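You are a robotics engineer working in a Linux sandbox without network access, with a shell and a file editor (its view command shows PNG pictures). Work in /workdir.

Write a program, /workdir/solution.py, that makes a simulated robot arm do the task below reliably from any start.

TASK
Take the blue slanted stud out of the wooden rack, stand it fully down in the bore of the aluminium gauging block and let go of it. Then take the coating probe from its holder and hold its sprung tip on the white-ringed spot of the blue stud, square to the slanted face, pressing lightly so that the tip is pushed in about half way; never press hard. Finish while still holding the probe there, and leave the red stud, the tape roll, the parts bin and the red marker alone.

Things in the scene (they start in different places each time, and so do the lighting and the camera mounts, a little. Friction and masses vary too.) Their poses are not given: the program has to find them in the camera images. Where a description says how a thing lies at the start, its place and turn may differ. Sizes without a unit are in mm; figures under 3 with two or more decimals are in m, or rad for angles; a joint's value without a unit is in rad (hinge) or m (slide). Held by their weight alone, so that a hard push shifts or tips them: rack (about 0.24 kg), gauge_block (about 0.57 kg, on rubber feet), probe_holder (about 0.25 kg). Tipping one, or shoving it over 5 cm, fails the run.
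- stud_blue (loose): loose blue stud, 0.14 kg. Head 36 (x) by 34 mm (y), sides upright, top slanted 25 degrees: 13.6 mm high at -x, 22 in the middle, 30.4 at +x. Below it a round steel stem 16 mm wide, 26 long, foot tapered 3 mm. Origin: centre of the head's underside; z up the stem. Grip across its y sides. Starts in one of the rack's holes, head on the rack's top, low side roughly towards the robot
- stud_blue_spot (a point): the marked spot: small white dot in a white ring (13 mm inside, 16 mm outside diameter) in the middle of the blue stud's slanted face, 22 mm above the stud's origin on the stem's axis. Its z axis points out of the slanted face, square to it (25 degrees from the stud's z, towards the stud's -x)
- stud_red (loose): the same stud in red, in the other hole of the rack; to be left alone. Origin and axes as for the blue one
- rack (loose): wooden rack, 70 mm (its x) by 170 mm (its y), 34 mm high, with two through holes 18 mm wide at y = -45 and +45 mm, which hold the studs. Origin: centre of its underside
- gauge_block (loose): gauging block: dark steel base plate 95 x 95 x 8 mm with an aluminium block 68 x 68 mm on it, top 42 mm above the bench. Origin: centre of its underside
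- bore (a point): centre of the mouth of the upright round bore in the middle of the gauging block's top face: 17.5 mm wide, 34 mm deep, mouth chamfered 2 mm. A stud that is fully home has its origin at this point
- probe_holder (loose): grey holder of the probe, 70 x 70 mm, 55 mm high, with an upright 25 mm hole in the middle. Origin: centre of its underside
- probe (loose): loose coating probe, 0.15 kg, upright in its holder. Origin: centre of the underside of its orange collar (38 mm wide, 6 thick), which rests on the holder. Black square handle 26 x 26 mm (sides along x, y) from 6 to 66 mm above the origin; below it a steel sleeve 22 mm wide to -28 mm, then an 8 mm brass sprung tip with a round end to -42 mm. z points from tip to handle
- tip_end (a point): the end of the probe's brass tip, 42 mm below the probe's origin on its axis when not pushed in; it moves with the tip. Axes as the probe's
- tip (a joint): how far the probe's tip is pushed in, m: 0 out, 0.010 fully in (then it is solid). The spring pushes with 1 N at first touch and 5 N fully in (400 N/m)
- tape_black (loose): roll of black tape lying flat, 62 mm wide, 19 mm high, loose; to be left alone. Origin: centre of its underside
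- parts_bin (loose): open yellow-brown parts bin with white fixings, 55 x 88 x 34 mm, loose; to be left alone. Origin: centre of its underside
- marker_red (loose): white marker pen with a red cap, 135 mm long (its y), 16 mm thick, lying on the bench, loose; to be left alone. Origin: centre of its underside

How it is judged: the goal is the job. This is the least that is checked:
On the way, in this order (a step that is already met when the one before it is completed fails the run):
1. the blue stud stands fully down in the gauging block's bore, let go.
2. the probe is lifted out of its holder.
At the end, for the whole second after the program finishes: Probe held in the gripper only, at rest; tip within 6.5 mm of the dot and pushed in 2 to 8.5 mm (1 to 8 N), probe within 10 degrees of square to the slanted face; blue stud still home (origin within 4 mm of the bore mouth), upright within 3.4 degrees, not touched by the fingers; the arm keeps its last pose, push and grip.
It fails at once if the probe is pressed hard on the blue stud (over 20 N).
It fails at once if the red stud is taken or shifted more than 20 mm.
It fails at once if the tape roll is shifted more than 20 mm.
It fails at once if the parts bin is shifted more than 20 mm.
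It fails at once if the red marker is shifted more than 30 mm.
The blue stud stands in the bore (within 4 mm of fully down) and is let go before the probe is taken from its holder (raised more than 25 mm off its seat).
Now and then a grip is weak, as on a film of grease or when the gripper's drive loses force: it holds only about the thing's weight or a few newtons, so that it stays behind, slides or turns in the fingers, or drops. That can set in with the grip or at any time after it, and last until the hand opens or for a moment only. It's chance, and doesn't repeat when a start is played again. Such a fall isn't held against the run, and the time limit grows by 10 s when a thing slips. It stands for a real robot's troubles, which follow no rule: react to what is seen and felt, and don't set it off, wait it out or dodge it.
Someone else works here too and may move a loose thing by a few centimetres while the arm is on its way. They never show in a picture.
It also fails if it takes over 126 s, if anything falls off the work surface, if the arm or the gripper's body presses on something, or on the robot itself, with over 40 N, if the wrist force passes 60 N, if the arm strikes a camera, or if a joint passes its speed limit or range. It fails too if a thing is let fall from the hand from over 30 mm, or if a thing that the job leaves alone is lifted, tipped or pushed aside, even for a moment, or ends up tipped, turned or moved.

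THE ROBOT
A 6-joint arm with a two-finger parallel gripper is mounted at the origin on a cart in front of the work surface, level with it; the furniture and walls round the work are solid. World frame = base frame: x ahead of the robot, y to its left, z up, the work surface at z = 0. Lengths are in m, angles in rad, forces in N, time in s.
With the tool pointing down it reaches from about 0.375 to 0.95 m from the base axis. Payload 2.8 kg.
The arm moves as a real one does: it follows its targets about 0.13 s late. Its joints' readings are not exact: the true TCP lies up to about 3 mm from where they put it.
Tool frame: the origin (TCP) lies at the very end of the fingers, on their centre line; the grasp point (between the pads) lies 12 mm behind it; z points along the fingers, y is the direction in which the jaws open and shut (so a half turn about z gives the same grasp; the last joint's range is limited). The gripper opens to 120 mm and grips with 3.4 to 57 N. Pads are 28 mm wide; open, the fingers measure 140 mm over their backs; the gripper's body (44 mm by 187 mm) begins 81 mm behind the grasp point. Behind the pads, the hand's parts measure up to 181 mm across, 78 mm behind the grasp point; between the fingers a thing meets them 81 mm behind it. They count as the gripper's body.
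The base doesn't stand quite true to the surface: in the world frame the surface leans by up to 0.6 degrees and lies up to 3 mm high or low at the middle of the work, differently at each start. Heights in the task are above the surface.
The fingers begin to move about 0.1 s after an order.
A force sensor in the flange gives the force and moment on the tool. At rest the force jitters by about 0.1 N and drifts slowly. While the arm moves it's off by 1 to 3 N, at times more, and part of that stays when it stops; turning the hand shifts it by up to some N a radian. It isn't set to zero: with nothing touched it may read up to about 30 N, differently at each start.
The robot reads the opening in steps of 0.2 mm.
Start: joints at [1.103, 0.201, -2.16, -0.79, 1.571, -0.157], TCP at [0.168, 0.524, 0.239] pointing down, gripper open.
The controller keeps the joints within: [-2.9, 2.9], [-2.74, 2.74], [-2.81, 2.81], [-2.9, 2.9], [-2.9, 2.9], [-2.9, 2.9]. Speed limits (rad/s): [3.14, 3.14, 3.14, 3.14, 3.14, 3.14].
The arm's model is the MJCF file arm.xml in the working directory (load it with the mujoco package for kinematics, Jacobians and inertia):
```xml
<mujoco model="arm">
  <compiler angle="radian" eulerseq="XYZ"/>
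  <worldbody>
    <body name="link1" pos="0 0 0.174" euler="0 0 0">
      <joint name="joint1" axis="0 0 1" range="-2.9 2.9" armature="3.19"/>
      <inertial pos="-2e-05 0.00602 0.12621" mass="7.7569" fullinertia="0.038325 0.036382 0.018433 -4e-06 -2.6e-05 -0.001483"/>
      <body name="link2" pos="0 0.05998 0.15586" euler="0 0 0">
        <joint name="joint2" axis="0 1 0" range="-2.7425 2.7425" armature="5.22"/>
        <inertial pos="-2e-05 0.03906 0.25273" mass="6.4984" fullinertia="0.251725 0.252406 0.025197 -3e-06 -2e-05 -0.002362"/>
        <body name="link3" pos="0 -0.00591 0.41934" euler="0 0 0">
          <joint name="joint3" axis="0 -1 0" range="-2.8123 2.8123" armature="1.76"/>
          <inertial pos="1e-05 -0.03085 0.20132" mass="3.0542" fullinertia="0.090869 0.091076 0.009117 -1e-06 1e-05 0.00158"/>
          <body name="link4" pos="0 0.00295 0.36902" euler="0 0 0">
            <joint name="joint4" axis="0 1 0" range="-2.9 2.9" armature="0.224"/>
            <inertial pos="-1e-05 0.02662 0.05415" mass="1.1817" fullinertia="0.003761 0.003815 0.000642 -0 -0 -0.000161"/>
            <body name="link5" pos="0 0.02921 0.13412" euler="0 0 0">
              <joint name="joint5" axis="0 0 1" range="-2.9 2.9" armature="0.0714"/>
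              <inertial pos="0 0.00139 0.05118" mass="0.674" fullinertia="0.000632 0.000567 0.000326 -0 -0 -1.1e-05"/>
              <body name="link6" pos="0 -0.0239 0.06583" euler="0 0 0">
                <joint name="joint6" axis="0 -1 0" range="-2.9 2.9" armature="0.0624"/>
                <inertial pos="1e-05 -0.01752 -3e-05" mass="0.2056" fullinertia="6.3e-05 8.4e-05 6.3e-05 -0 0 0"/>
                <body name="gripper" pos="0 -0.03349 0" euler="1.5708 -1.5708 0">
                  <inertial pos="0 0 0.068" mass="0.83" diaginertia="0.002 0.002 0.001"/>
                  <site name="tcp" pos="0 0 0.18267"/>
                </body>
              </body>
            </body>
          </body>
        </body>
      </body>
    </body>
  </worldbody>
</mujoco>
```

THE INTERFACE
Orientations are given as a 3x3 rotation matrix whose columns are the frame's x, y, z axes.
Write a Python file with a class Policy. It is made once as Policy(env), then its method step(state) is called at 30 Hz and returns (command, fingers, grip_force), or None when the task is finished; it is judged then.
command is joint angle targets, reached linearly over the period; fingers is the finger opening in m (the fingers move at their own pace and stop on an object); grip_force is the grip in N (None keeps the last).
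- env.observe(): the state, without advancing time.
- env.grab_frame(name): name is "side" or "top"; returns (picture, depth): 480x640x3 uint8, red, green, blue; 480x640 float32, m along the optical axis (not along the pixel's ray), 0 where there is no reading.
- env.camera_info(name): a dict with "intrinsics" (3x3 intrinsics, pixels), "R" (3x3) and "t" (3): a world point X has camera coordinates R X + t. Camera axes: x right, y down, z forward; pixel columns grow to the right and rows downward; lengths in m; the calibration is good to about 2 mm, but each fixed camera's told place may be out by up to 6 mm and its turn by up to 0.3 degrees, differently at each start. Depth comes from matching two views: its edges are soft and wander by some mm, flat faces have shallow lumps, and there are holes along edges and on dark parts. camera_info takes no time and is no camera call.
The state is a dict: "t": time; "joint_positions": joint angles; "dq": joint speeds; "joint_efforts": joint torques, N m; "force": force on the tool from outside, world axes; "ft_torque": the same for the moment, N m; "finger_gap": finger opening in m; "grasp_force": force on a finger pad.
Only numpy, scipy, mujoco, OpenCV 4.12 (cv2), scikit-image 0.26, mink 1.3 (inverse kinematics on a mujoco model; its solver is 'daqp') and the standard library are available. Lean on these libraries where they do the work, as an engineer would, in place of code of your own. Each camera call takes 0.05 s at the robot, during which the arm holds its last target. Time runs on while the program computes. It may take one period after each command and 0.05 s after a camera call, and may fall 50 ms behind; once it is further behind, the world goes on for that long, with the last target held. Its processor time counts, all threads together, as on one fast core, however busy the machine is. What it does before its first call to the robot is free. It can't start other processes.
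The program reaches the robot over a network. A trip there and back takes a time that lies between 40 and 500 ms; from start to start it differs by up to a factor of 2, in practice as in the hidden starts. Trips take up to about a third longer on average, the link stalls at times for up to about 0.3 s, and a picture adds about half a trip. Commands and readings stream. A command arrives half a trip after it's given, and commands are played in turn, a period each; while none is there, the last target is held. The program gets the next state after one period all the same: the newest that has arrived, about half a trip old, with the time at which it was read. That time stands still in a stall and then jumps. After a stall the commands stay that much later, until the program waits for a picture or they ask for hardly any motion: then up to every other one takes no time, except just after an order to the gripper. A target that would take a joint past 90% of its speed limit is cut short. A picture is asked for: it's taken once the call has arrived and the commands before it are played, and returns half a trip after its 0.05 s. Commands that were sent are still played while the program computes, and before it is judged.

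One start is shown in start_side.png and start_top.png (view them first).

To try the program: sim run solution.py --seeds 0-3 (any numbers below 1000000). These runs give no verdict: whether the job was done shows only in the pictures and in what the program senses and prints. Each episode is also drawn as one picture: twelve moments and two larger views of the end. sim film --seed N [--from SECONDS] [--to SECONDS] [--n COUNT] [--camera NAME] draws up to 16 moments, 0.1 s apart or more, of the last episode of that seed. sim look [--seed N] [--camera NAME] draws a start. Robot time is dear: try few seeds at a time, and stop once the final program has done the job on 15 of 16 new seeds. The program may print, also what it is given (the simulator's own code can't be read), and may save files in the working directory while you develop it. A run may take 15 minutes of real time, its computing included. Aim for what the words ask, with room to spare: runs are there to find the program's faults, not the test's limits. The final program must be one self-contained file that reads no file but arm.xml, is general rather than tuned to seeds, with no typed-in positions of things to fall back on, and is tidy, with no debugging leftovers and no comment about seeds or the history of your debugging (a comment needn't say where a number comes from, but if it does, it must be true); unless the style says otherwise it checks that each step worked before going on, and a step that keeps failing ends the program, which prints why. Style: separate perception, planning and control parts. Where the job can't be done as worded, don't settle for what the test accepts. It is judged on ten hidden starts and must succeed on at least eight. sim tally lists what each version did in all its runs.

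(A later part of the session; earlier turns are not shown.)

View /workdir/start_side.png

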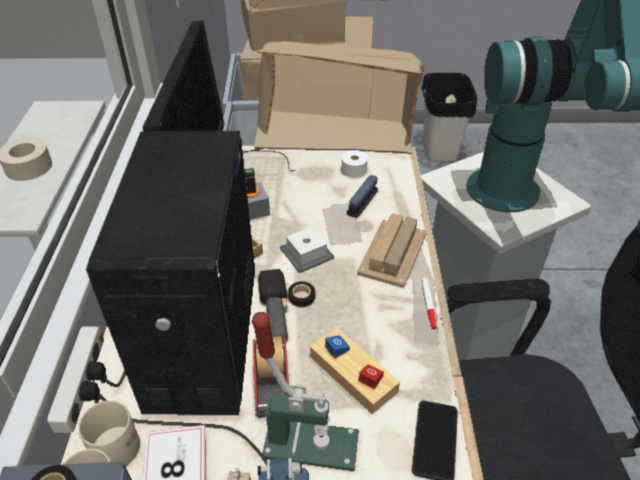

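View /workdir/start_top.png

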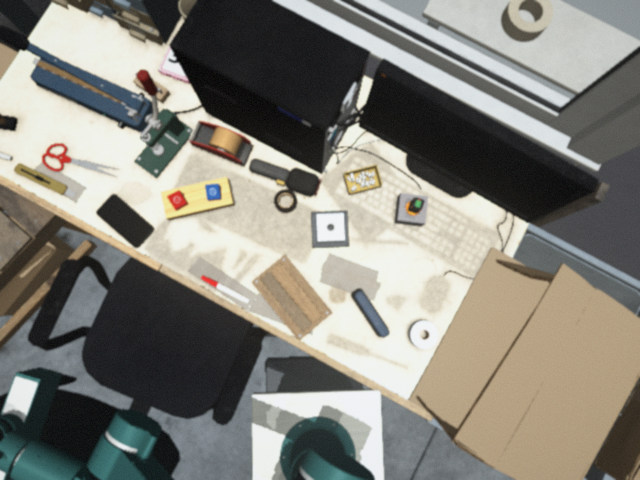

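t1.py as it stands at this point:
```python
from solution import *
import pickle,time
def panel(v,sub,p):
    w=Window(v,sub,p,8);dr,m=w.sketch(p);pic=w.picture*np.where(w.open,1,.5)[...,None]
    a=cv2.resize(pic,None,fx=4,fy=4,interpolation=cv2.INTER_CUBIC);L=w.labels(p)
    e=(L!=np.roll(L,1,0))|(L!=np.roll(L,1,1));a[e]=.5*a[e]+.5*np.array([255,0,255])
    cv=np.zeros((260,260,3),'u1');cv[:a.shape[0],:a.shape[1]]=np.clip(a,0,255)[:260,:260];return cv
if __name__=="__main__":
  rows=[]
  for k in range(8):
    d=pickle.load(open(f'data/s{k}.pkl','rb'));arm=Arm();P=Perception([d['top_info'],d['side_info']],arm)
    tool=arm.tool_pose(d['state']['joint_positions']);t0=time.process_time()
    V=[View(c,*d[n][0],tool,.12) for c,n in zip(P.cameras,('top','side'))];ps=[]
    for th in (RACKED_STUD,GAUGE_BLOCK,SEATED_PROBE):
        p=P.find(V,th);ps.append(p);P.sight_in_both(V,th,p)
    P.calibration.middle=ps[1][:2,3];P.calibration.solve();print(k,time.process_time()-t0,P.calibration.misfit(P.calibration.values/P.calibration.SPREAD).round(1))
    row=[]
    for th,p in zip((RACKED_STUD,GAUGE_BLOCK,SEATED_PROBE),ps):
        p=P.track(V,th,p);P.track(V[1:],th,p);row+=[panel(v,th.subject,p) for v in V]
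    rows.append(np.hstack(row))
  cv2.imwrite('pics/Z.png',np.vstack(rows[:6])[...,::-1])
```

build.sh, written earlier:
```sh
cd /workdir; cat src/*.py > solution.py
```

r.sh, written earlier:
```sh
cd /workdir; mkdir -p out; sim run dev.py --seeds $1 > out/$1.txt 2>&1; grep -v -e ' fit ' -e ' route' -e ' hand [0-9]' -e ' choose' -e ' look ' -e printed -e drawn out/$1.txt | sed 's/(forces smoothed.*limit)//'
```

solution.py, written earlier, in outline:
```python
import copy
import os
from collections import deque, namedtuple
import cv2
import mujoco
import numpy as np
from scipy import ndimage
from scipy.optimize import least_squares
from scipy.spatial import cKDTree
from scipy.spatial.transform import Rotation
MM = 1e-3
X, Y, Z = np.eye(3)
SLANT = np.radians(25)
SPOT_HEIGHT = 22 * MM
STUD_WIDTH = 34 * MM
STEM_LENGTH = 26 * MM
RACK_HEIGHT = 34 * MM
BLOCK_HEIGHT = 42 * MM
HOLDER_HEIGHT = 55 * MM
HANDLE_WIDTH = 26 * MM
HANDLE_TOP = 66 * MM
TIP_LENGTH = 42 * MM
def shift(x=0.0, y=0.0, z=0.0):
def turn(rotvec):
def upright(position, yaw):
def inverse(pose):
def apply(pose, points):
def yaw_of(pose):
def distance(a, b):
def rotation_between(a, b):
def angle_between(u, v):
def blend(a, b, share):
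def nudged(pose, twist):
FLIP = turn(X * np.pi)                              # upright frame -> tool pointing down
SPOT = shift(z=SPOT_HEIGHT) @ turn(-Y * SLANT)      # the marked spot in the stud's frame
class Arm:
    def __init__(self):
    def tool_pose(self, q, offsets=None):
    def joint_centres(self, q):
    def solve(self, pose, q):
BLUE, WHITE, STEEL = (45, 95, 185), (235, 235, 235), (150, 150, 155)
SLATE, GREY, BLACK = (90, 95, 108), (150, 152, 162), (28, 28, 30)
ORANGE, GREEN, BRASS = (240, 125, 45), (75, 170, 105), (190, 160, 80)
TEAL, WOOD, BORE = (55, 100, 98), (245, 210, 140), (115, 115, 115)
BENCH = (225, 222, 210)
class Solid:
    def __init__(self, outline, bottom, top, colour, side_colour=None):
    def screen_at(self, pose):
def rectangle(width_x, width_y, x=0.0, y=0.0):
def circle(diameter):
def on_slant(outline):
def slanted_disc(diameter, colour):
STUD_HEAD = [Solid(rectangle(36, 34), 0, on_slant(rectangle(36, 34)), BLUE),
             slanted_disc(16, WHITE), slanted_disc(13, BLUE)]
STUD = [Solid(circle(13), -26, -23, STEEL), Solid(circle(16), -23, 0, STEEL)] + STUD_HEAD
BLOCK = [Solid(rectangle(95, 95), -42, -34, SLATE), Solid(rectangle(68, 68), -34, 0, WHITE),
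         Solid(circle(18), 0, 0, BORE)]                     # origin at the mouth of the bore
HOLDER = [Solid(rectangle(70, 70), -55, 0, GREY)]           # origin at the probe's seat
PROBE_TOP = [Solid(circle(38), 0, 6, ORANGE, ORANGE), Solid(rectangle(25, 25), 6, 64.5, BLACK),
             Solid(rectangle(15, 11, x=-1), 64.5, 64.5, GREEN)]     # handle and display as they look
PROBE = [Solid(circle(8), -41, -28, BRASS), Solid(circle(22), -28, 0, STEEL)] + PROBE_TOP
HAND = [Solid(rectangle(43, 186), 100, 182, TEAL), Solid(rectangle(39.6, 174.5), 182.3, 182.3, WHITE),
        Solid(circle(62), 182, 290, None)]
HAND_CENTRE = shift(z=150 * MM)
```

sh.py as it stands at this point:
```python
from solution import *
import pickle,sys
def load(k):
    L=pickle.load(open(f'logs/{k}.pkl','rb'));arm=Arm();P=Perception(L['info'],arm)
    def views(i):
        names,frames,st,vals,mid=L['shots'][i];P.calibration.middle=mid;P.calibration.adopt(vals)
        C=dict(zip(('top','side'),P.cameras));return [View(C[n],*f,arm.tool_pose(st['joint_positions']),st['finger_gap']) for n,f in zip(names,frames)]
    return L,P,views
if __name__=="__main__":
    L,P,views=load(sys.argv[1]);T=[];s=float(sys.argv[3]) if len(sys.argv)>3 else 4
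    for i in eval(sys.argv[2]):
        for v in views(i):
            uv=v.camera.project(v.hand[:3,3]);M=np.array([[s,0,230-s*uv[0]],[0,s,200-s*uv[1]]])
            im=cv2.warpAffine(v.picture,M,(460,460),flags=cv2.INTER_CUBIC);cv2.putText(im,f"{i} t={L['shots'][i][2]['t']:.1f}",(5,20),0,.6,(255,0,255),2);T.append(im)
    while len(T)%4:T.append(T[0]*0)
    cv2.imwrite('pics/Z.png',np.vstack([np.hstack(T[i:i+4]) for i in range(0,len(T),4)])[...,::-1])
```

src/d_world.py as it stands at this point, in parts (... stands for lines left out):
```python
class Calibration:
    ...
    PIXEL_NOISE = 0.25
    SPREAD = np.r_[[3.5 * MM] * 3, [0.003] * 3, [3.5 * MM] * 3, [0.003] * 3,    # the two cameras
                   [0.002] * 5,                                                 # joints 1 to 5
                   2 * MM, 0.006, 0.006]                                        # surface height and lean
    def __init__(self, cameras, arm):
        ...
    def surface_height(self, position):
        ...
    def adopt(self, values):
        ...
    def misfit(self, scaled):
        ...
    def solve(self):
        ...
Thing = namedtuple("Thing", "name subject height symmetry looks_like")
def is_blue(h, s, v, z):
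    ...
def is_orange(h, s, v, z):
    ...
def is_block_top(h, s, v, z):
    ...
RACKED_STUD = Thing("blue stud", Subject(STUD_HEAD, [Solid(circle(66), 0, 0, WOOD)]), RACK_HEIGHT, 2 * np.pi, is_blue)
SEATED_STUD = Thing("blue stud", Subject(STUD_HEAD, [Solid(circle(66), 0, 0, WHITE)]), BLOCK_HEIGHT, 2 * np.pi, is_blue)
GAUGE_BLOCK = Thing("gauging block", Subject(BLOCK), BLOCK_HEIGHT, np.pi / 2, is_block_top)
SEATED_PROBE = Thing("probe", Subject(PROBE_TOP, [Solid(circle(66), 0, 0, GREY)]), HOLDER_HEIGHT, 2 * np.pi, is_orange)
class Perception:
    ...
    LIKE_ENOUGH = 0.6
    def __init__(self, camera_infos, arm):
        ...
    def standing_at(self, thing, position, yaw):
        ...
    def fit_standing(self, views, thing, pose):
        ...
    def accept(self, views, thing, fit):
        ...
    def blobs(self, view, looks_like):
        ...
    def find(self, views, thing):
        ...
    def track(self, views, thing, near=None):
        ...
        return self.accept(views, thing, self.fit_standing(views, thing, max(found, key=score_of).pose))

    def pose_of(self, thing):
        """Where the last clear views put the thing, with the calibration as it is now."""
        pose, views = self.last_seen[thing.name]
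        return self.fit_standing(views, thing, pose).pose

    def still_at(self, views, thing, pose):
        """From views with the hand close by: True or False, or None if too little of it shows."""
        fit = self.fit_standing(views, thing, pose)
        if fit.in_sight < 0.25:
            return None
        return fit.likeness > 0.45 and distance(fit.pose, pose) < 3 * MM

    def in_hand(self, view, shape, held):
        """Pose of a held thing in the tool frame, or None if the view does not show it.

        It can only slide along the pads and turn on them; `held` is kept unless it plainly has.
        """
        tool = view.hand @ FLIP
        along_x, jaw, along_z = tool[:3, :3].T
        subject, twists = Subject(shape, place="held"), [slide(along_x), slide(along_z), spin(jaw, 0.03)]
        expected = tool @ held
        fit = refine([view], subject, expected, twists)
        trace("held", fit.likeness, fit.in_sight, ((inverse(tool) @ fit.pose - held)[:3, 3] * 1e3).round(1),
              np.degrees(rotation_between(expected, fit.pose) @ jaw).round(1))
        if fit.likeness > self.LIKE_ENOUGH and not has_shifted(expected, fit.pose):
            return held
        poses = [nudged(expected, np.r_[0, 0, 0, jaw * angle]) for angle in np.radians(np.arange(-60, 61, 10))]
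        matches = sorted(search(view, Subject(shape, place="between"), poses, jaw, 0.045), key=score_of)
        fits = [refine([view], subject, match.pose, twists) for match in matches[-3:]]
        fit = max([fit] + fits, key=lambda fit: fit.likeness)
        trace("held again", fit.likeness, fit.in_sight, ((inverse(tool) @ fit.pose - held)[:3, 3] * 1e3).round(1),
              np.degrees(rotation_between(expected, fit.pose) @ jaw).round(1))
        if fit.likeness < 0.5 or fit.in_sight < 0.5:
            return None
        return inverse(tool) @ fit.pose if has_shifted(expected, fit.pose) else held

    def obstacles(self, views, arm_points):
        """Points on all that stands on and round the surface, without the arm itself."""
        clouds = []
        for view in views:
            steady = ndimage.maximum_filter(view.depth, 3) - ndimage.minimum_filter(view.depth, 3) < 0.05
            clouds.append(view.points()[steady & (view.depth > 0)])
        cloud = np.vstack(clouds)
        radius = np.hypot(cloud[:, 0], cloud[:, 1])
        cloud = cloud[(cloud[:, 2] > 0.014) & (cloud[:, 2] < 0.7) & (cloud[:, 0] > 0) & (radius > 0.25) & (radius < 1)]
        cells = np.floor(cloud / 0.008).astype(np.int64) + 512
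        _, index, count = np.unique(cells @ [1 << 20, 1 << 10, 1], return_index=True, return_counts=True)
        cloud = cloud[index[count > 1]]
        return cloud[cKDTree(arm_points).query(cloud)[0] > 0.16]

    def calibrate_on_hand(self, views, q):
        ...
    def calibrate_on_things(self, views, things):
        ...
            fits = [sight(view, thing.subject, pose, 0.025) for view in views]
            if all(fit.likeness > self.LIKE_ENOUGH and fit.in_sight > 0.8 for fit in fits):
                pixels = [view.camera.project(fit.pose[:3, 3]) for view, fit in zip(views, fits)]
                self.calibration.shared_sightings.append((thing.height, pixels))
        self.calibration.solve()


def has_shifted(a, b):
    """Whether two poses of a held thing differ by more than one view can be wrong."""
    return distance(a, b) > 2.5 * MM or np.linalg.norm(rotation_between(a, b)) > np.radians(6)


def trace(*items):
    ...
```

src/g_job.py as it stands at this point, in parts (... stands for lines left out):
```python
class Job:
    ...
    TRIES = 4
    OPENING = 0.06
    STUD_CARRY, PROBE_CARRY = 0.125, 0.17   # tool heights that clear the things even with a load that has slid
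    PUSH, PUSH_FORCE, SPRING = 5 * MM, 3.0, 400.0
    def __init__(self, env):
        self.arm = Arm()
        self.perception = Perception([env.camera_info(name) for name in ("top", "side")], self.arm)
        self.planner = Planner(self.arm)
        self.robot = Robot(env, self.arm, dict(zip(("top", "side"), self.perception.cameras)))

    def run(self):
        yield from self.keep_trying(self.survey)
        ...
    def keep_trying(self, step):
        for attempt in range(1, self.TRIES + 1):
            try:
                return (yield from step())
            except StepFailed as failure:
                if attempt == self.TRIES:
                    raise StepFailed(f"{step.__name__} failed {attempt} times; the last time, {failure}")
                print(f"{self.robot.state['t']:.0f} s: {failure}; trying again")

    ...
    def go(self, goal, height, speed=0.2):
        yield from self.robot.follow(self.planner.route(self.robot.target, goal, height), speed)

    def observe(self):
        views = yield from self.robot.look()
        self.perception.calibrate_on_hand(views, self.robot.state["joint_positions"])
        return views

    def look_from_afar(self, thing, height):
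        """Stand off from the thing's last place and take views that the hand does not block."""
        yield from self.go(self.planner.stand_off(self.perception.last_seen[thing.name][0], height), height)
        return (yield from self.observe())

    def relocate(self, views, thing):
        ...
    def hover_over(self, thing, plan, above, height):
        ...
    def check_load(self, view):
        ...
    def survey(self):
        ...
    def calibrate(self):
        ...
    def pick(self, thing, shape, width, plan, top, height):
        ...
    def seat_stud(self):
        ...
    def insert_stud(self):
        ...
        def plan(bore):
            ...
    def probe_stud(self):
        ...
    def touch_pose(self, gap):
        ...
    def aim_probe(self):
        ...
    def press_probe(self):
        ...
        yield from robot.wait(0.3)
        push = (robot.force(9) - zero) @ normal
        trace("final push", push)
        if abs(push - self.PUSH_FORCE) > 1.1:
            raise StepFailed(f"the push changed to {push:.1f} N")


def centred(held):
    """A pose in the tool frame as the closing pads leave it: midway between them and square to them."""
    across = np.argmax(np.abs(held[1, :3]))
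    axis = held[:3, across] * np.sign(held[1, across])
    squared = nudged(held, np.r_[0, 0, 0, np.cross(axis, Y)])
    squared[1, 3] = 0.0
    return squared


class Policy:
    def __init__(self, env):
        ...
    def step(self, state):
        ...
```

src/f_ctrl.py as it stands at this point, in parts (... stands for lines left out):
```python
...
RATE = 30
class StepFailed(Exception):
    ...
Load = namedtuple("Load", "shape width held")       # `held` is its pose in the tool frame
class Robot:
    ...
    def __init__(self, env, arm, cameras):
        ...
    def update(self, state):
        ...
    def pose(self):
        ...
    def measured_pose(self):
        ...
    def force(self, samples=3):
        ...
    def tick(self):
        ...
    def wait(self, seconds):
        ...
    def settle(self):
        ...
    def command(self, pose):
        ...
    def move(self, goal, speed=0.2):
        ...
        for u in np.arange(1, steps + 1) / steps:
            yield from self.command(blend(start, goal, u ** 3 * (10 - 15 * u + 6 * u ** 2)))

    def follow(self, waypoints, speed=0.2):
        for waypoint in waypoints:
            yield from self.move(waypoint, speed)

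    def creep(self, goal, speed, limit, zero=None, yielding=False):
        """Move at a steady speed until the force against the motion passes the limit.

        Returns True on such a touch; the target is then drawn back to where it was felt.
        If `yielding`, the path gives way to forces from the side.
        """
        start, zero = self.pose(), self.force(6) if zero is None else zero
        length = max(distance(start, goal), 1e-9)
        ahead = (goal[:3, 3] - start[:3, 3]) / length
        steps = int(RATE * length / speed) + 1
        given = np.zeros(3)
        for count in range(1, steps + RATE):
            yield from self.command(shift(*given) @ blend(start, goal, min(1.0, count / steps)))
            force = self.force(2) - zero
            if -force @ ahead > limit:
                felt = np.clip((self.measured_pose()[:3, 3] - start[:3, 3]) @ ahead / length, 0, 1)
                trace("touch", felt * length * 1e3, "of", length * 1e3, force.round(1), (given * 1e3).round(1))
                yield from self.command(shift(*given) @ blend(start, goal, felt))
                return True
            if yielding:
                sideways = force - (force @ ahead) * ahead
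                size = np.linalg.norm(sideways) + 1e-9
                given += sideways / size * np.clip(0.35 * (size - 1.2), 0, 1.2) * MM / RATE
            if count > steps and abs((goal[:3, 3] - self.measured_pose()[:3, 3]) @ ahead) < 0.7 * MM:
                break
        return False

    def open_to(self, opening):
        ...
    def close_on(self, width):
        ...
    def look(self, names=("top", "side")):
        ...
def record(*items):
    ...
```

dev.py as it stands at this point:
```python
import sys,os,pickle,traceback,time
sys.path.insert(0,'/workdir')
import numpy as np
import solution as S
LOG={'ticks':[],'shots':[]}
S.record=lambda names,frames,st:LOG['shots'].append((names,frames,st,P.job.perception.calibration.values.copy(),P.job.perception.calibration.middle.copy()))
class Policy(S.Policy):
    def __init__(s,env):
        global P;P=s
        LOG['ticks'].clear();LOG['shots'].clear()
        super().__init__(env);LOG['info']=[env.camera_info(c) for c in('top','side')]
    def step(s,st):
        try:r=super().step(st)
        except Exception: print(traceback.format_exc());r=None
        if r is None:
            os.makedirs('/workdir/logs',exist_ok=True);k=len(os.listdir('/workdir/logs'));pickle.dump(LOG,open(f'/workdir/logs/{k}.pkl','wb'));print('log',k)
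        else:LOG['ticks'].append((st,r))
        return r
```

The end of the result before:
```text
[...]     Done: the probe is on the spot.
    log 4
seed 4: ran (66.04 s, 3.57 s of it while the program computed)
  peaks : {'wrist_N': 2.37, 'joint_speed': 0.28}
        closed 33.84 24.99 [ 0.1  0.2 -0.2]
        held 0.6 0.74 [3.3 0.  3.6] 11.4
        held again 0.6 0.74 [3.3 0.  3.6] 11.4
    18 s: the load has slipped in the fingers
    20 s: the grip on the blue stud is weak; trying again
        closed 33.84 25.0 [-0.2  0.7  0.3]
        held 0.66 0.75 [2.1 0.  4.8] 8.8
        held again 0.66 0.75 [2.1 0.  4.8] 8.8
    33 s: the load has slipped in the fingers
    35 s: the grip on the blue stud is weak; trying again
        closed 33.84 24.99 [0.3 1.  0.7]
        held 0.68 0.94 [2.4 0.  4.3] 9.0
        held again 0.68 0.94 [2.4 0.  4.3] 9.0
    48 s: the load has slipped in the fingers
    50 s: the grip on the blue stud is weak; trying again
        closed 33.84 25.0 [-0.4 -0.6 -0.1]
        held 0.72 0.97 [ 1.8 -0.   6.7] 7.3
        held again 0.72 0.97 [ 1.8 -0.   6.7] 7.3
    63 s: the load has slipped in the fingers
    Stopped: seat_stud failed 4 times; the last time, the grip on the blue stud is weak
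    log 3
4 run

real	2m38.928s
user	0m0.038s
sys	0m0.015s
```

```bash
cd /workdir; ls -la logs; grep -A45 '^seed 3' out/1-4.txt | tail -28; python - <<'E'
from sh import *
from t1 import panel
T=[]
for k in (3,4):
  L,P,views=load(k)
  for i,s in enumerate(L['shots']):
    if s[2]['finger_gap']<.04:
        v=views(i)[-1];uv=v.camera.project(v.hand[:3,3]);sc=6;M=np.array([[sc,0,190-sc*uv[0]],[0,sc,170-sc*uv[1]]])
        im=cv2.warpAffine(v.picture,M,(380,420),flags=cv2.INTER_CUBIC);im=(255*(im/255)**.7).astype('u1');cv2.putText(im,f"{k} {i} t={s[2]['t']:.1f}",(5,20),0,.6,(255,0,255),2)
        sh_,h=(STUD,STUD_GRASP) if s[2]['finger_gap']>.03 else (PROBE,shift(z=.0085)@FLIP)
        p=v.hand@FLIP@inverse(h)
        if sh_ is STUD and p[0,0]<0:p=p@turn(Z*np.pi)
        for so,pp in [(x,p) for x in sh_]+[(v.near_finger[0],v.hand)]:
            u=v.camera.project(apply(pp,so.vertices))*sc+M[:,2];cv2.polylines(im,[cv2.convexHull(u.astype('i4'))],True,(255,0,255),1)
        T.append(im)
while len(T)%5:T.append(T[0]*0)
cv2.imwrite('pics/Z.png',np.vstack([np.hstack(T[i:i+5]) for i in range(0,len(T),5)])[...,::-1])
E
```

View /workdir/pics/Z.png

```text
total 345776
drwxr-xr-x 2 agent agent     4096 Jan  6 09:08 .
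drwxr-xr-x 7 agent agent     4096 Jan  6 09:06 ..
-rw-r--r-- 1 agent agent 21626959 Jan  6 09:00 0.pkl
-rw-r--r-- 1 agent agent 30325139 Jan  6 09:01 1.pkl
-rw-r--r-- 1 agent agent 56593774 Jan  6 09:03 2.pkl
-rw-r--r-- 1 agent agent 52345663 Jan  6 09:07 3.pkl
-rw-r--r-- 1 agent agent 58943544 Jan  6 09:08 4.pkl
-rw-r--r-- 1 agent agent 67108864 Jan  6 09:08 5.pkl
-rw-r--r-- 1 agent agent 67108864 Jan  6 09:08 6.pkl
        look 11.88
        hand 0.86 0.92 [ 0.9 -0.2  0.1]
        hand 0.86 1.0 [ 0.3 -0.1 -0. ]
        fit blue stud 2 [587.9 219.4  31.4] yaw 8.0 like 0.87 seen 1.00
        fit blue stud 2 [586.9 218.5  31.4] yaw 5.7 like 0.79 seen 0.69
        choose 30.0 0.14 1
        closed 33.84 24.99 [ 0.2  1.3 -0.3]
        look 18.51
        held 0.79 0.98 [ 0.4  0.  -1.6] 2.7
        fit gauging block 2 [ 521.4 -156.5   40.9] yaw -6.0 like 0.87 seen 1.00
        choose 30.0 0.0 5
        route 30.0 1
        look 24.06
        hand 0.82 0.85 [-0.3 -0.7 -0.1]
        hand 0.82 1.0 [-0.5 -0.9  1. ]
        fit gauging block 2 [ 521.7 -156.2   40.4] yaw -6.0 like 0.86 seen 1.00
        fit gauging block 2 [ 521.7 -156.    40.4] yaw 10.0 like 0.22 seen 0.93
        held 0.79 1.0 [-0.9  0.  -2. ] 2.2
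        choose 30.0 0.0 5
        touch 5.29 of 10.0 [-7.1  2.8 11.2] [-0.1  0.  -0. ]
        left [-0.1  0.  23.7]
        route 30.0 1
        look 31.58
        hand 0.81 0.93 [-0.  -0.6 -0. ]
--
seed 3 drawn, picture: /workdir/pics/film_16_3.png
seed 4 drawn, picture: /workdir/pics/film_16_4.png
4 run
```

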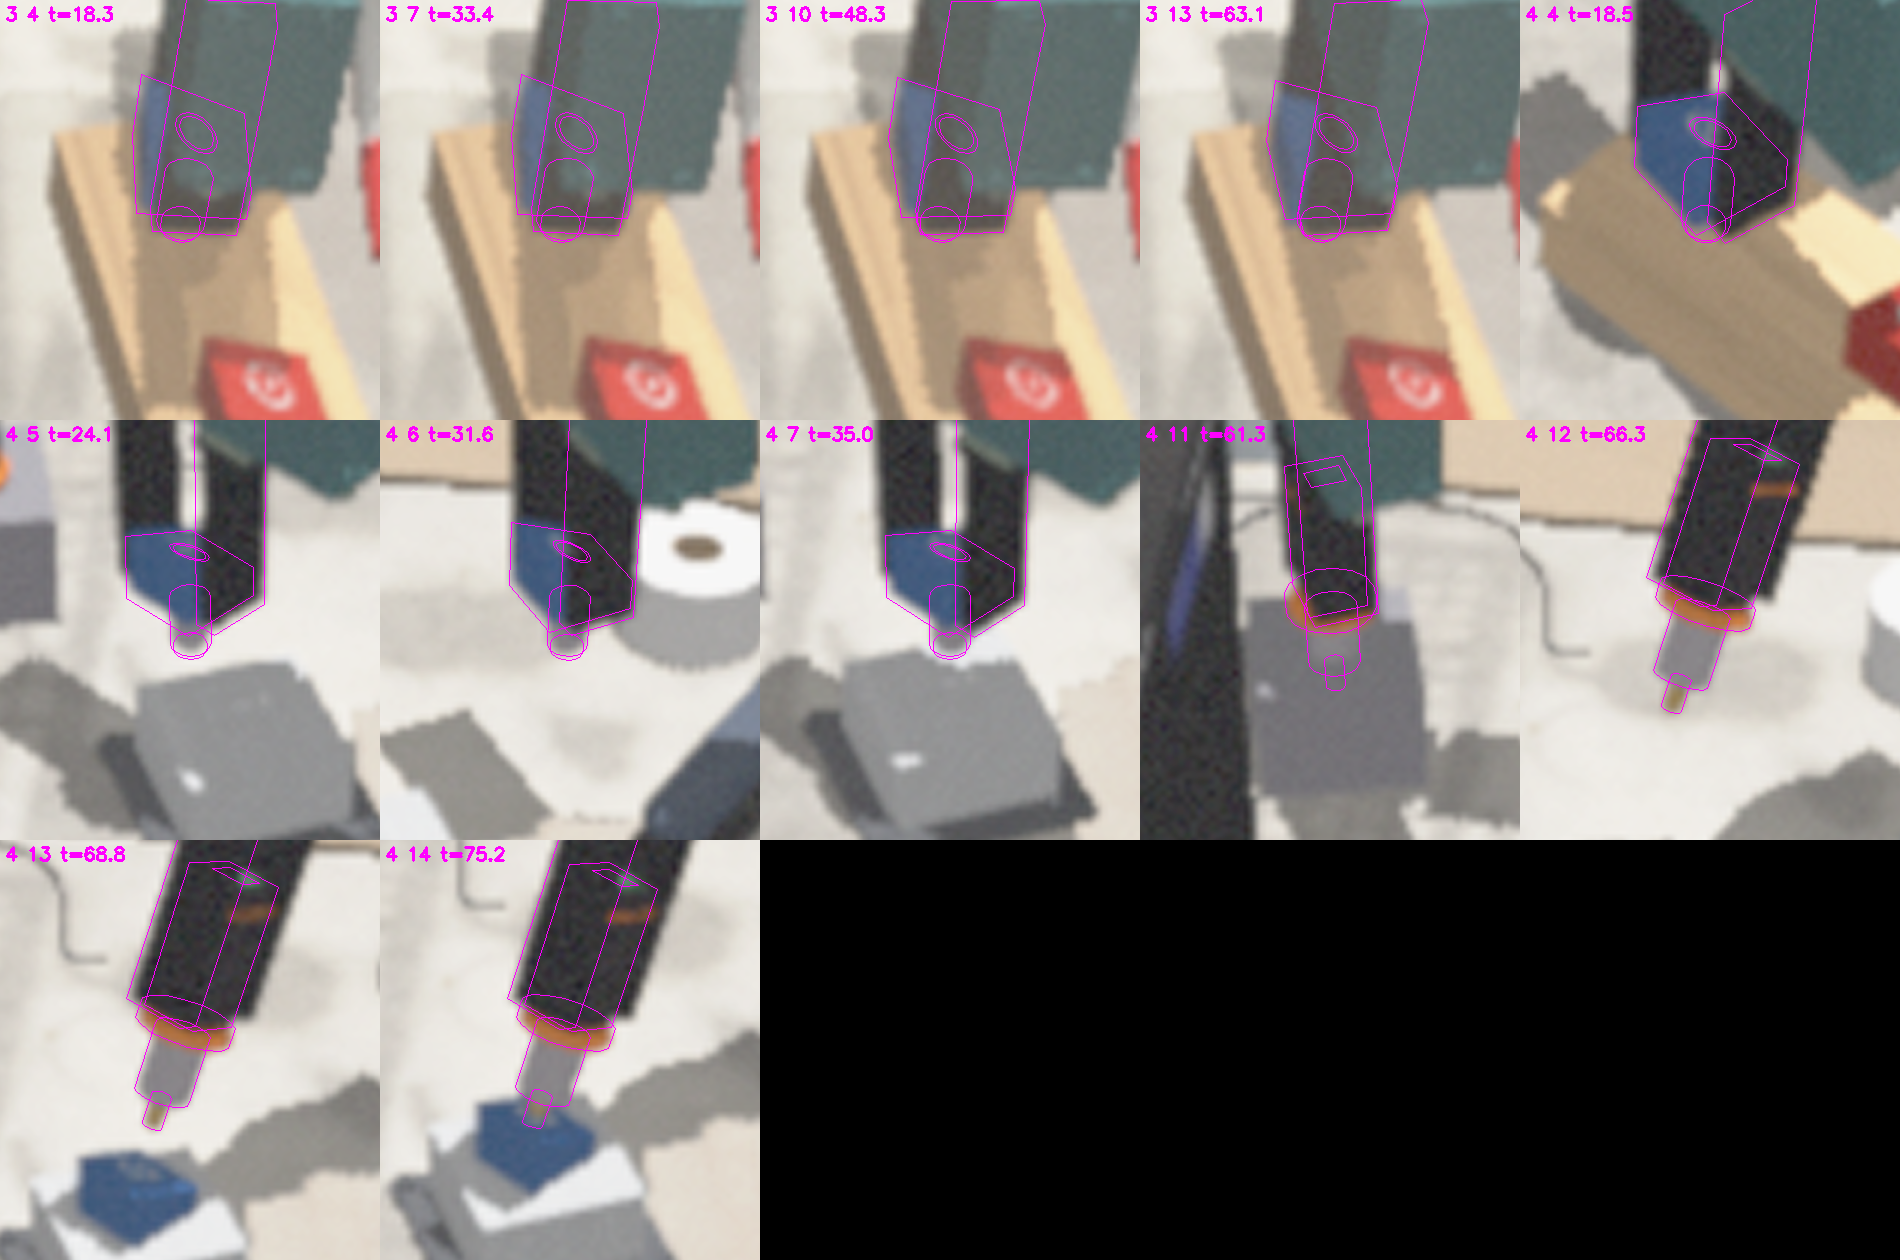

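```bash
cd /workdir; rm logs/5.pkl logs/6.pkl; grep -A200 '^seed 4' out/1-4.txt | grep 'blue stud 2' | head -20; cat > t3.py <<'E'
import solution
from sh import *
solution.trace=lambda *a:None
for k in map(int,sys.argv[1:]):
    L,P,views=load(k);V=views(0);th=(RACKED_STUD,GAUGE_BLOCK,SEATED_PROBE)
    for t in th:P.find(V,t)
    P.calibrate_on_things(V,th);cal=P.calibration;ts=[];rows=[]
    for i in range(1,len(L['shots'])):
        for v in views(i):
            f=sight(v,Subject(HAND,place='hand'),v.hand,.015);q=L['shots'][i][2]['joint_positions']
            cal.hand_sightings.append((v.camera,q,v.camera.project((f.pose@HAND_CENTRE)[:3,3])));ts.append(i)
    cal.solve();cal.solve();print(k,(cal.values*1e3).round(1))
    for i,(c,q,px) in zip(ts,cal.hand_sightings):
        T=P.arm.tool_pose(q);e=px-c.project((T@FLIP@HAND_CENTRE)[:3,3])
        if c is P.cameras[0]:print('\n',i,end=' ');print((T[:3,3]*1e3).round(),round(np.degrees(yaw_of(T))),'top',e.round(2),end=' ')
        else:print('side',e.round(2),end='')
    print()
E
python t3.py 2 4
```

```text
        fit blue stud 2 [509.2 246.8  34.7] yaw -28.1 like 0.88 seen 1.00
        fit blue stud 2 [508.4 246.7  34.8] yaw -27.7 like 0.87 seen 1.00
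        fit blue stud 2 [508.3 246.6  34.8] yaw -27.7 like 0.87 seen 1.00
        fit blue stud 2 [508.6 246.7  34.5] yaw -27.9 like 0.87 seen 1.00
        fit blue stud 2 [508.9 246.   34.5] yaw -23.5 like 0.77 seen 0.43
        fit blue stud 2 [509.4 246.6  34.6] yaw -27.1 like 0.88 seen 1.00
        fit blue stud 2 [509.5 246.5  34.6] yaw -27.1 like 0.88 seen 1.00
        fit blue stud 2 [509.5 246.5  34.6] yaw -27.0 like 0.88 seen 1.00
        fit blue stud 2 [509.6 246.2  34.6] yaw -23.5 like 0.78 seen 0.44
        fit blue stud 2 [509.9 245.6  34.7] yaw -22.6 like 0.87 seen 1.00
        fit blue stud 2 [509.9 245.6  34.7] yaw -22.7 like 0.87 seen 1.00
        fit blue stud 2 [510.  245.5  34.6] yaw -22.8 like 0.87 seen 1.00
        fit blue stud 2 [509.6 245.   34.6] yaw -19.7 like 0.80 seen 0.47
        fit blue stud 2 [511.2 245.5  34.6] yaw -19.9 like 0.88 seen 1.00
        fit blue stud 2 [511.2 245.4  34.7] yaw -19.8 like 0.88 seen 1.00
        fit blue stud 2 [511.3 245.4  34.6] yaw -19.8 like 0.88 seen 1.00
        fit blue stud 2 [510.9 245.1  34.6] yaw -17.2 like 0.81 seen 0.50
2 [-1.6 -0.5 -3.4 -0.1  2.5  3.8  0.  -0.7  0.5 -3.2 -0.8 -0.  -1.4  0.2
  1.8  0.6 -0.2  1.6 -1.3 -0.2]

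 1 [412. 201. 221.] 23 top [-0.08 -0.01] side [ 0.07 -0.17]
 2 [411. 201. 110.] 0 top [-0.1  -0.01] side [ 0.04 -0.  ]
 3 [514. 200.  78.] -13 top [-0.04 -0.04] side [-0.01  0.04]
 4 [513. 201.  38.] -13 top [ 0.2  -0.08] side [0.   0.07]
 5 [513. 200.  78.] -13 top [-0.04  0.01] side [-0.02  0.  ]
 6 [583. -86.  86.] 21 top [0.05 0.08] side [ 0.04 -0.06]
 7 [474. -86. 150.] 0 top [-0.   -0.06] side [ 0.02 -0.02]
 8 [ 391. -226.  160.] 0 top [-0.08 -0.05] side [-0.   -0.06]
 9 [ 502. -227.  140.] -12 top [0.06 0.06] side [ 0.02 -0.05]
 10 [ 502. -225.  125.] -20 top [-0.04  0.13] side [0.05 0.18]
 11 [556. -96. 129.] -68 top [ 0.07 -0.05] side [-0.15  0.06]
 12 [566. -95. 107.] -68 top [0.05 0.05] side [-0.11  0.1 ]
4 [-0.3  3.  -1.8  1.5 -0.2 -0.8 -1.7 -2.9 -1.   3.4  1.   2.9 -0.8 -1.8
  3.1 -0.5 -0.5 -1.9  0.  -1.7]

 1 [481. 217. 233.] 23 top [-0.01 -0.06] side [0.02 0.04]
 2 [479. 215. 126.] 0 top [-0.03 -0.01] side [-0.01  0.  ]
 3 [589. 219.  78.] 8 top [ 0.01 -0.23] side [0.06 0.01]side [0.01 0.11]
 5 [ 522. -157.   95.] 20 top [-0.06  0.04] side [ 0.06 -0.09]
 6 [ 412. -157.  125.] 0 top [0.18 0.01] side [-0.02 -0.  ]
 7 [ 510. -134.   94.] 19 top [0.01 0.04] side [-0.   -0.11]
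 8 [ 398. -135.  170.] 0 top [0.03 0.13] side [ 0.06 -0.04]
 9 [ 443. -321.  170.] 0 top [-0.16 -0.06] side [ 0.03 -0.12]
 10 [ 553. -316.  140.] -5 top [-0.16 -0.05] side [ 0.07 -0.02]side [ 0.02 -0.  ]
 12 [ 464. -152.  167.] -69 top [0.24 0.15] side [-0.08  0.02]
 13 [ 482. -145.  124.] -69 top [-0.01 -0.02] side [-0.09 -0.  ]side [-0.13  0.09]
```

```bash
cd /workdir; python - <<'E'
s=open('src/d_world.py').read()
a=s.index('    def still_at');b=s.index('    def obstacles')
s=s[:a]+'''    def still_at(self, views, thing, pose):
        """Whether views with the hand close by, and its shadow, show the thing at that pose."""
        fit = self.fit_standing(views, thing, pose)
        if fit.in_sight < 0.25 or distance(fit.pose, pose) > 3 * MM:
            return False
        rivals = [search(view, thing.subject, [pose], Z, 0.05)[0].score for view in views]
        trace("rivals", *rivals)
        return fit.likeness > max(0.35, max(rivals) - 0.1)

    def sag_in_hand(self, view, shape, held):
        """How far a held thing that is still guided by its hole has slid down; 0 if it does not show."""
        expected = view.hand @ FLIP @ held
        subject = Subject(shape, place="held")
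        window = Window(view, subject, expected, 12)
        sags = np.arange(-2, 15, 2) * MM
        likeness = np.array([window.rate(shift(z=-sag) @ expected)[0] for sag in sags])
        trace("sag", likeness.round(2))
        plain = likeness.max() > max(0.55, likeness[:3].max() + 0.06)
        return sags[likeness.argmax()] if plain else 0.0

    def in_hand(self, view, shape, held):
        """Pose of a held thing in the tool frame, or None. It can only slide along the pads and turn on them."""
        tool = view.hand @ FLIP
        along_x, jaw, along_z = tool[:3, :3].T
        subject, twists = Subject(shape, place="held"), [slide(along_x), slide(along_z), spin(jaw, 0.03)]
        expected = tool @ held
        fit = refine([view], subject, expected, twists)
        trace("held", fit.likeness, fit.in_sight, ((inverse(tool) @ fit.pose - held)[:3, 3] * 1e3).round(1),
              np.degrees(rotation_between(expected, fit.pose) @ jaw).round(1))
        if fit.likeness < 0.72 or has_slipped(expected, fit.pose):
            poses = [nudged(expected, np.r_[0, 0, 0, jaw * angle]) for angle in np.radians(np.arange(-60, 61, 10))]
            matches = sorted(search(view, Subject(shape, place="between"), poses, jaw, 0.045), key=score_of)
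            rival = max((refine([view], subject, match.pose, twists) for match in matches[-3:]),
                        key=lambda fit: fit.likeness)
            fit = rival if rival.likeness > fit.likeness + 0.02 else fit
            trace("held again", fit.likeness, fit.in_sight, ((inverse(tool) @ fit.pose - held)[:3, 3] * 1e3).round(1),
                  np.degrees(rotation_between(expected, fit.pose) @ jaw).round(1))
        return inverse(tool) @ fit.pose if fit.likeness > 0.5 and fit.in_sight > 0.5 else None

'''+s[b:]
s=s.replace('''def has_shifted(a, b):''','def has_slipped(a, b):').replace("distance(a, b) > 2.5 * MM or np.linalg.norm(rotation_between(a, b)) > np.radians(6)","distance(a, b) > 3.5 * MM or np.linalg.norm(rotation_between(a, b)) > np.radians(7)")
open('src/d_world.py','w').write(s)

s=open('src/g_job.py').read()
a=s.index('    def look_from_afar');b=s.index('def centred')
s=s[:a]+'''    def report(self, text):
        print(f"{self.robot.state['t']:.0f} s: {text}")

    def look_from_afar(self, pose, height, yaw=0.0):
        """Stand off from a place and take views of it that the hand does not block."""
        yield from self.go(self.planner.stand_off(pose, height, yaw), height)
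        return (yield from self.observe())

    def relocate(self, thing, height):
        views = yield from self.look_from_afar(self.perception.pose_of(thing), height)
        if not (self.perception.track(views, thing) or self.perception.find(views, thing)):
            raise StepFailed(f"the {thing.name} is not to be seen")

    def close_in(self, thing, goal_for, height):
        """Bring the tool to goal_for(the thing's pose), following the thing if someone has moved it.

        Returns the thing's pose, the last views and whether those views confirmed it.
        """
        pose, looked_again = self.perception.pose_of(thing), False
        for _ in range(self.TRIES):
            yield from self.go(goal_for(pose), height)
            views = yield from self.observe()
            pose = self.perception.pose_of(thing)
            confirmed = self.perception.still_at(views, thing, pose)
            if confirmed or looked_again:
                return pose, views, confirmed
            self.report(f"the {thing.name} is hidden or has been moved; looking again")
            yield from self.relocate(thing, height)
            before, pose = pose, self.perception.pose_of(thing)
            looked_again = distance(before, pose) < 3 * MM
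        raise StepFailed(f"the {thing.name} does not stay in one place")

    def check_load(self, view, trust_view=False):
        """Bring the load's pose in the hand up to date; True if it has slipped."""
        load = self.robot.load
        held = self.perception.in_hand(view, load.shape, load.held)
        if held is None:
            raise StepFailed("what the hand holds is not to be seen")
        slipped = has_slipped(load.held, held)
        if slipped:
            self.report("what the hand holds has slipped in the fingers")
        if slipped or trust_view:
            self.robot.load = load._replace(held=held)
        return slipped

    def survey(self):
        views = yield from self.robot.look()
        things = RACKED_STUD, GAUGE_BLOCK, SEATED_PROBE
        for thing in things:
            if not self.perception.find(views, thing):
                raise StepFailed(f"the {thing.name} is not to be seen")
        self.perception.calibrate_on_things(views, things)
        self.planner.set_obstacles(self.perception.obstacles(views, self.planner.arm_points(self.robot.target)))
        self.planner.forget(self.perception.pose_of(SEATED_PROBE), 0.05)

    def calibrate(self):
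        """Show the hand to both cameras, well above the height at which it will work."""
        self.robot.opening = self.OPENING
        views = yield from self.look_from_afar(self.perception.pose_of(RACKED_STUD), 0.23, yaw=0.4)
        if {camera for camera, _, _ in self.perception.calibration.hand_sightings} != set(self.perception.cameras):
            raise StepFailed("a camera does not see the hand")
        for thing in (RACKED_STUD, GAUGE_BLOCK, SEATED_PROBE):
            self.perception.track(views, thing)

    # ---- taking a thing out of its hole

    def pick(self, thing, shape, width, plan, top, height):
        """Grasp a standing thing whose top is `top` above its origin, and lift the tool to the height."""
        robot = self.robot
        robot.opening = self.OPENING
        pose, _, confirmed = yield from self.close_in(thing, lambda at: shift(z=top + 0.012) @ plan(at), height)
        grasp = plan(pose)
        level = top - (grasp[2, 3] - pose[2, 3])        # height over the grasp at which fingers could land on it
        yield from robot.move(shift(z=level + 0.006) @ grasp, 0.04)
        try:
            zero = robot.force(8)
            for above, speed in ((level - 0.004, 0.025 if confirmed else 0.005), (0.006, 0.04), (0.0, 0.012)):
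                if (yield from robot.creep(shift(z=above) @ grasp, speed, 6, zero, await_arrival=above == 0)):
                    raise StepFailed(f"the fingers met something on their way down to the {thing.name}")
            yield from robot.settle()
            yield from robot.close_on(width)
            robot.load = Load(shape, width, centred(inverse(robot.measured_pose()) @ pose))
            yield from robot.move(shift(z=0.016) @ grasp, 0.025)
            view, = yield from robot.look(["side"])
            sag = self.perception.sag_in_hand(view, shape, robot.load.held)
            if sag or robot.state["grasp_force"] < 0.5 * robot.grip:
                yield from robot.creep(shift(z=sag + 0.003) @ grasp, 0.012, 4)
                raise StepFailed(f"the grip on the {thing.name} is weak")
        except StepFailed:
            yield from robot.open_to(self.OPENING)
            yield from robot.move(shift(z=level + 0.015) @ grasp, 0.06)
            raise
        yield from robot.move(shift(z=height - grasp[2, 3]) @ grasp, 0.06)

    # ---- the stud

    def seat_stud(self):
        robot, perception = self.robot, self.perception
        if not robot.load:
            if self.in_doubt:
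                yield from self.relocate(RACKED_STUD, self.STUD_CARRY)
            yield from self.pick(RACKED_STUD, STUD, STUD_WIDTH, lambda stud: self.planner.stud_grasp(stud, robot.target),
                                 0.031, self.STUD_CARRY)
        stud = yield from self.insert_stud()
        views = yield from self.look_from_afar(stud, self.PROBE_CARRY)
        if not perception.track(views, SEATED_STUD, stud):
            raise StepFailed("the blue stud is not in the bore")
        perception.track(views, SEATED_PROBE)

    def insert_stud(self):
        """Lower the held stud into the bore and let go; returns where it was left."""
        robot, eye = self.robot, self.perception.cameras[1].centre

        def over(bore, height):
            return shift(z=height) @ self.planner.stud_placement(bore, robot.load.held, eye, robot.target)

        bore, views, _ = yield from self.close_in(GAUGE_BLOCK, lambda at: over(at, STEM_LENGTH + 0.026), self.STUD_CARRY)
        self.check_load(views[1])
        yield from robot.move(over(bore, STEM_LENGTH + 0.003), 0.03)
        yield from robot.settle()
        zero = robot.force(6)
        for depth, speed, limit in ((0.010, 0.005, 10), (0.016, 0.012, 10), (0.006, 0.0025, 5)):
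            if (yield from robot.creep(shift(z=-depth) @ robot.pose(), speed, limit, zero, yielding=True)):
                break
        stud = robot.pose() @ robot.load.held
        trace("left", ((stud - bore)[:3, 3] * 1e3).round(1))
        if stud[2, 3] - bore[2, 3] > 0.012:
            yield from robot.move(shift(z=0.02) @ robot.pose(), 0.04)
            yield from self.relocate(GAUGE_BLOCK, self.STUD_CARRY)
            raise StepFailed("the stud did not go into the bore")
        yield from robot.open_to(self.OPENING)
        yield from robot.move(shift(z=0.04) @ robot.pose(), 0.06)
        return stud

    # ---- the probe

    def probe_stud(self):
        robot = self.robot
        if not robot.load:
            if self.in_doubt:
                yield from self.relocate(SEATED_PROBE, self.PROBE_CARRY)
            yield from self.pick(SEATED_PROBE, PROBE, HANDLE_WIDTH,
                                 lambda probe: self.planner.probe_grasp(probe, robot.target), HANDLE_TOP, self.PROBE_CARRY)
        stud, views, _ = yield from self.close_in(SEATED_STUD, lambda at: self.aimed_at(at, 0.06), self.PROBE_CARRY)
        self.check_load(views[1], trust_view=True)
        stud, views, _ = yield from self.close_in(SEATED_STUD, lambda at: self.aimed_at(at, 0.018), 0.0)
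        self.check_load(views[1], trust_view=True)
        try:
            yield from self.press_probe(stud)
        except StepFailed:
            yield from robot.move(shift(*0.025 * (stud @ SPOT)[:3, 2]) @ robot.pose(), 0.04)
            raise

    def aimed_at(self, stud, gap):
        """Tool pose with the probe square on the spot and the unpushed tip that far from it."""
        spot = stud @ SPOT
        return shift(*gap * spot[:3, 2]) @ self.planner.probe_placement(spot, self.robot.load.held, self.robot.target)

    def press_probe(self, stud):
        """Push the tip in half way; the spring's force tells how far it is in."""
        robot = self.robot
        normal = (stud @ SPOT)[:3, 2]
        yield from robot.move(self.aimed_at(stud, 0.004), 0.04)
        yield from robot.settle()
        yield from robot.wait(0.6)
        zero, advance = robot.force(12), 0.004 + self.PUSH
        for _ in range(5):
            yield from robot.creep(shift(*-advance * normal) @ robot.pose(), 0.003, 5.5, zero)
            yield from robot.wait(0.7)
            push = (robot.force(12) - zero) @ normal
            trace("push", push, ((robot.force(12) - zero) @ (stud @ SPOT)[:3, :3]).round(2))
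            if abs(push - self.PUSH_FORCE) < 0.7:
                break
            advance = np.clip(0.6 * (self.PUSH_FORCE - push) / self.SPRING, -0.003, 0.003)
        else:
            raise StepFailed(f"the tip presses with {push:.1f} N")
        views = yield from robot.look(["side"])
        if self.check_load(views[0]):
            raise StepFailed("the probe moved in the fingers while pressing")
        if not self.perception.still_at(views, SEATED_STUD, stud):
            raise StepFailed("the blue stud moved under the probe")
        yield from robot.wait(0.3)
        push = (robot.force(9) - zero) @ normal
        trace("final push", push)
        if abs(push - self.PUSH_FORCE) > 1.1:
            raise StepFailed(f"the push changed to {push:.1f} N")


'''+s[b:]
s=s.replace('''        for attempt in range(1, self.TRIES + 1):
            try:''','''        for attempt in range(1, self.TRIES + 1):
            self.in_doubt = attempt > 1
            try:''').replace('''print(f"{self.robot.state['t']:.0f} s: {failure}; trying again")''','''self.report(f"{failure}; trying again")''')
s=s.replace('''self.perception.cameras)))

    def run''','''self.perception.cameras)))
        self.in_doubt = False       # after a failed try, things may not be where they were last seen

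    def run''')
open('src/g_job.py','w').write(s)
s=open('src/f_ctrl.py').read()
s=s.replace("zero=None, yielding=False):","zero=None, yielding=False, await_arrival=True):").replace("range(1, steps + RATE):","range(1, steps + 1 + RATE * await_arrival):")
open('src/f_ctrl.py','w').write(s)
s=open('dev.py').read()
s=s.replace("append((names,frames,st","append((names,[(p,(d*5000).astype('u2')) for p,d in frames],st").replace("pickle.dump(LOG,open(f'/workdir/logs/{k}.pkl','wb'))","pickle.dump(LOG,open(f'/workdir/logs/{k}.pkl','wb'))").replace("LOG['shots'].append","len(LOG['shots'])<20 and LOG['shots'].append")
s=s.replace("k=len(os.listdir('/workdir/logs'))","k=f\"{len(os.listdir('/workdir/logs'))}_{int(st['t']*100)}\"")
open('dev.py','w').write(s)
s=open('sh.py').read()
s=s.replace("View(C[n],*f,","View(C[n],f[0],f[1] if f[1].dtype!='u2' else np.float32(f[1])/5000,")
open('sh.py','w').write(s)
E
sh build.sh; sh r.sh 2-7
```

```text
seed 2: ran (68.49 s, 3.53 s of it while the program computed)
  peaks : {'wrist_N': 20.22, 'joint_speed': 0.46}; upsets: ['gauge_block was moved 19 mm at 18.4 s']
        rivals 0.22 0.62
        closed 33.84 24.91 [0.1 1.2 0.1]
        sag [0.83 0.8  0.75 0.71 0.66 0.62 0.59 0.52 0.46]
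    21 s: the gauging block is hidden or has been moved; looking again
        rivals 0.17 0.77
        held 0.71 1.0 [-0.1 -0.   1.5] 1.6
        held again 0.71 1.0 [-0.1 -0.   1.5] 1.6
        touch 4.61 of 6.0 [-3.9  2.2  5.8] [ 0.2 -0.1  0. ]
        left [ 0.8 -0.3 -1.6]
        rivals 0.38 0.78
        closed 25.94 24.96 [-0.2  0.5  0.3]
        sag [0.7  0.72 0.68 0.62 0.56 0.48 0.4  0.36 0.31]
        rivals 0.89 0.8
        held 0.7 1.0 [-0.1  0.  -0.3] 0.1
        held again 0.7 1.0 [-0.1  0.  -0.3] 0.1
        rivals 0.77 0.8
        held 0.7 1.0 [-0.9 -0.  -0.5] 0.5
        held again 0.7 1.0 [-0.9 -0.  -0.5] 0.5
        push 3.38 [0.19 0.88 3.38]
        held 0.6 1.0 [-2.8  0.  -0.3] 1.2
        held again 0.6 1.0 [-2.8  0.  -0.3] 1.2
        rivals 0.85
        final push 3.31
    Done: the probe is on the spot.
    log 8_6689
seed 3: ran (67.08 s, 3.13 s of it while the program computed)
  peaks : {'wrist_N': 16.69, 'joint_speed': 0.47}; upsets: ['gauge_block was moved 25 mm at 17.6 s']
        rivals 0.41 0.83
        closed 33.84 24.98 [-0.1  1.3 -0.3]
        sag [0.81 0.79 0.74 0.65 0.57 0.49 0.43 0.39 0.36]
        rivals 0.15 0.55
    21 s: the gauging block is hidden or has been moved; looking again
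        rivals 0.15 0.58
        held 0.78 1.0 [-1.6  0.  -1.3] 1.4
        touch 4.87 of 6.0 [-3.1  1.1  5.5] [-0.  0.  0.]
        left [-0.   0.  -1.9]
        rivals 0.42 0.84
        closed 25.94 24.99 [-0.1  0.2  0.1]
        sag [0.7  0.71 0.67 0.63 0.59 0.56 0.49 0.44 0.39]
        rivals 0.8 0.83
        held 0.8 1.0 [0.1 0.  0.3] 0.9
        rivals 0.47 0.8
        held 0.84 1.0 [ 0.1  0.  -0.4] -0.4
        push 3.47 [-0.52 -0.21  3.47]
        held 0.64 1.0 [0.  0.  0.6] -0.6
        held again 0.64 1.0 [0.  0.  0.6] -0.6
        rivals 0.82
        final push 3.57
    Done: the probe is on the spot.
    log 7_6545
seed 4: ran (60.85 s, 2.87 s of it while the program computed)
  peaks : {'wrist_N': 15.05, 'joint_speed': 0.55}
        rivals 0.3 0.65
        closed 33.84 24.91 [ 0.1 -0.2  0.4]
        sag [0.79 0.77 0.74 0.7  0.67 0.64 0.62 0.57 0.52]
        rivals 0.2 0.73
        held 0.77 1.0 [-1.7  0.  -0.4] 0.9
        touch 3.24 of 6.0 [-2.5  1.1  5.4] [0.1 0.2 0. ]
        left [ 0.4  0.4 -0.2]
        rivals 0.35 0.76
        closed 25.94 25.0 [-0.1  0.2 -0.3]
        sag [0.62 0.6  0.54 0.46 0.39 0.35 0.32 0.3  0.26]
        rivals 0.87 0.81
        held 0.87 1.0 [ 0.8  0.  -1. ] -0.3
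        rivals 0.49 0.79
        held 0.85 1.0 [-0.1  0.   0. ] -0.4
        push 3.03 [-0.13 -0.32  3.03]
        held 0.65 1.0 [ 0.1 -0.   0.5] 0.2
        held again 0.65 1.0 [ 0.1 -0.   0.5] 0.2
        rivals 0.82
        final push 3.15
    Done: the probe is on the spot.
    log 5_5925
seed 5: ran (57.08 s, 2.7 s of it while the program computed)
  peaks : {'wrist_N': 15.92, 'joint_speed': 0.51}
        rivals 0.59 0.78
        closed 34.59 24.33 [-0.1  0.  -0.2]
        sag [0.78 0.75 0.68 0.59 0.52 0.46 0.4  0.37 0.34]
        rivals 0.24 0.71
        held 0.83 1.0 [-0.2 -0.  -2.5] 0.4
        touch 4.58 of 6.0 [-3.7  1.6  5.3] [-0.  0.  0.]
        left [-0.1  0.  -1.6]
        rivals 0.49 0.74
        closed 25.94 24.94 [-0.2  0.8  0.5]
        sag [0.56 0.56 0.52 0.47 0.42 0.38 0.33 0.29 0.25]
        rivals 0.87 0.84
        held 0.72 1.0 [ 0.1 -0.   0.1] -0.1
        rivals 0.66 0.82
        held 0.72 1.0 [-0.3 -0.  -0.3] -0.3
        held again 0.72 1.0 [-0.3 -0.  -0.3] -0.3
        push 3.67 [ 0.04 -0.17  3.67]
        held 0.62 1.0 [0.2 0.  0.6] -0.6
        held again 0.62 1.0 [0.2 0.  0.6] -0.6
        rivals 0.85
        final push 3.76
    Done: the probe is on the spot.
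    log 6_5556
seed 6: ran (58.05 s, 2.82 s of it while the program computed)
  peaks : {'wrist_N': 17.92, 'joint_speed': 0.5}
        rivals 0.21 0.87
        closed 33.84 24.99 [ 0.4  0.8 -0.5]
        sag [0.89 0.88 0.83 0.77 0.71 0.67 0.61 0.57 0.53]
        rivals 0.26 0.84
        held 0.8 1.0 [-1.4 -0.   3.7] 0.1
        held again 0.8 1.0 [-1.4 -0.   3.7] 0.1
    19 s: what the hand holds has slipped in the fingers
        touch 1.35 of 6.0 [-2.9  1.4  5.1] [-0.  0.  0.]
        left [-0.   0.   1.6]
        rivals 0.21 0.83
        closed 26.13 25.0 [-0.3  0.2  0.4]
        sag [0.6  0.61 0.53 0.44 0.37 0.3  0.27 0.23 0.2 ]
        rivals 0.27 0.86
        held 0.78 1.0 [ 0.2  0.  -0.2] -0.3
        rivals 0.19 0.86
        held 0.76 1.0 [ 0.2 -0.  -0.1] 0.0
        push 4.0 [0.55 0.27 4.  ]
        push 2.73 [ 0.86 -0.6   2.73]
        held 0.66 1.0 [-0.1 -0.  -0.2] 1.2
        held again 0.66 1.0 [-0.1 -0.  -0.2] 1.2
        rivals 0.89
        final push 3.22
    Done: the probe is on the spot.
    log 10_5653
seed 7: ran (61.98 s, 2.87 s of it while the program computed)
  peaks : {'wrist_N': 20.42, 'joint_speed': 0.44}
        rivals 0.28 0.65
        closed 33.84 24.94 [-0.1  0.3  0.5]
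        sag [0.85 0.81 0.76 0.73 0.71 0.69 0.65 0.59 0.53]
        rivals 0.24 0.68
        held 0.76 1.0 [-0.7 -0.  -2.3] -1.7
        touch 3.34 of 6.0 [-3.6  1.7  5.7] [-0.  0.  0.]
        left [-0.1  0.  -0.3]
        rivals 0.59 0.75
        closed 25.94 24.92 [-0.2  0.1  0.1]
        sag [0.62 0.64 0.63 0.6  0.55 0.48 0.38 0.32 0.23]
        rivals 0.87 0.8
        held 0.76 1.0 [ 1.  -0.   0.8] -0.8
        rivals 0.68 0.81
        held 0.78 1.0 [-0.4 -0.  -0.8] 0.1
        push 3.96 [ 0.33 -0.42  3.96]
        push 3.13 [-0.28 -0.32  3.13]
        held 0.7 1.0 [-0.3  0.  -0.5] 1.4
        held again 0.7 1.0 [-0.3  0.  -0.5] 1.4
        rivals 0.79
        final push 3.05
    Done: the probe is on the spot.
    log 9_6038
6 run
```

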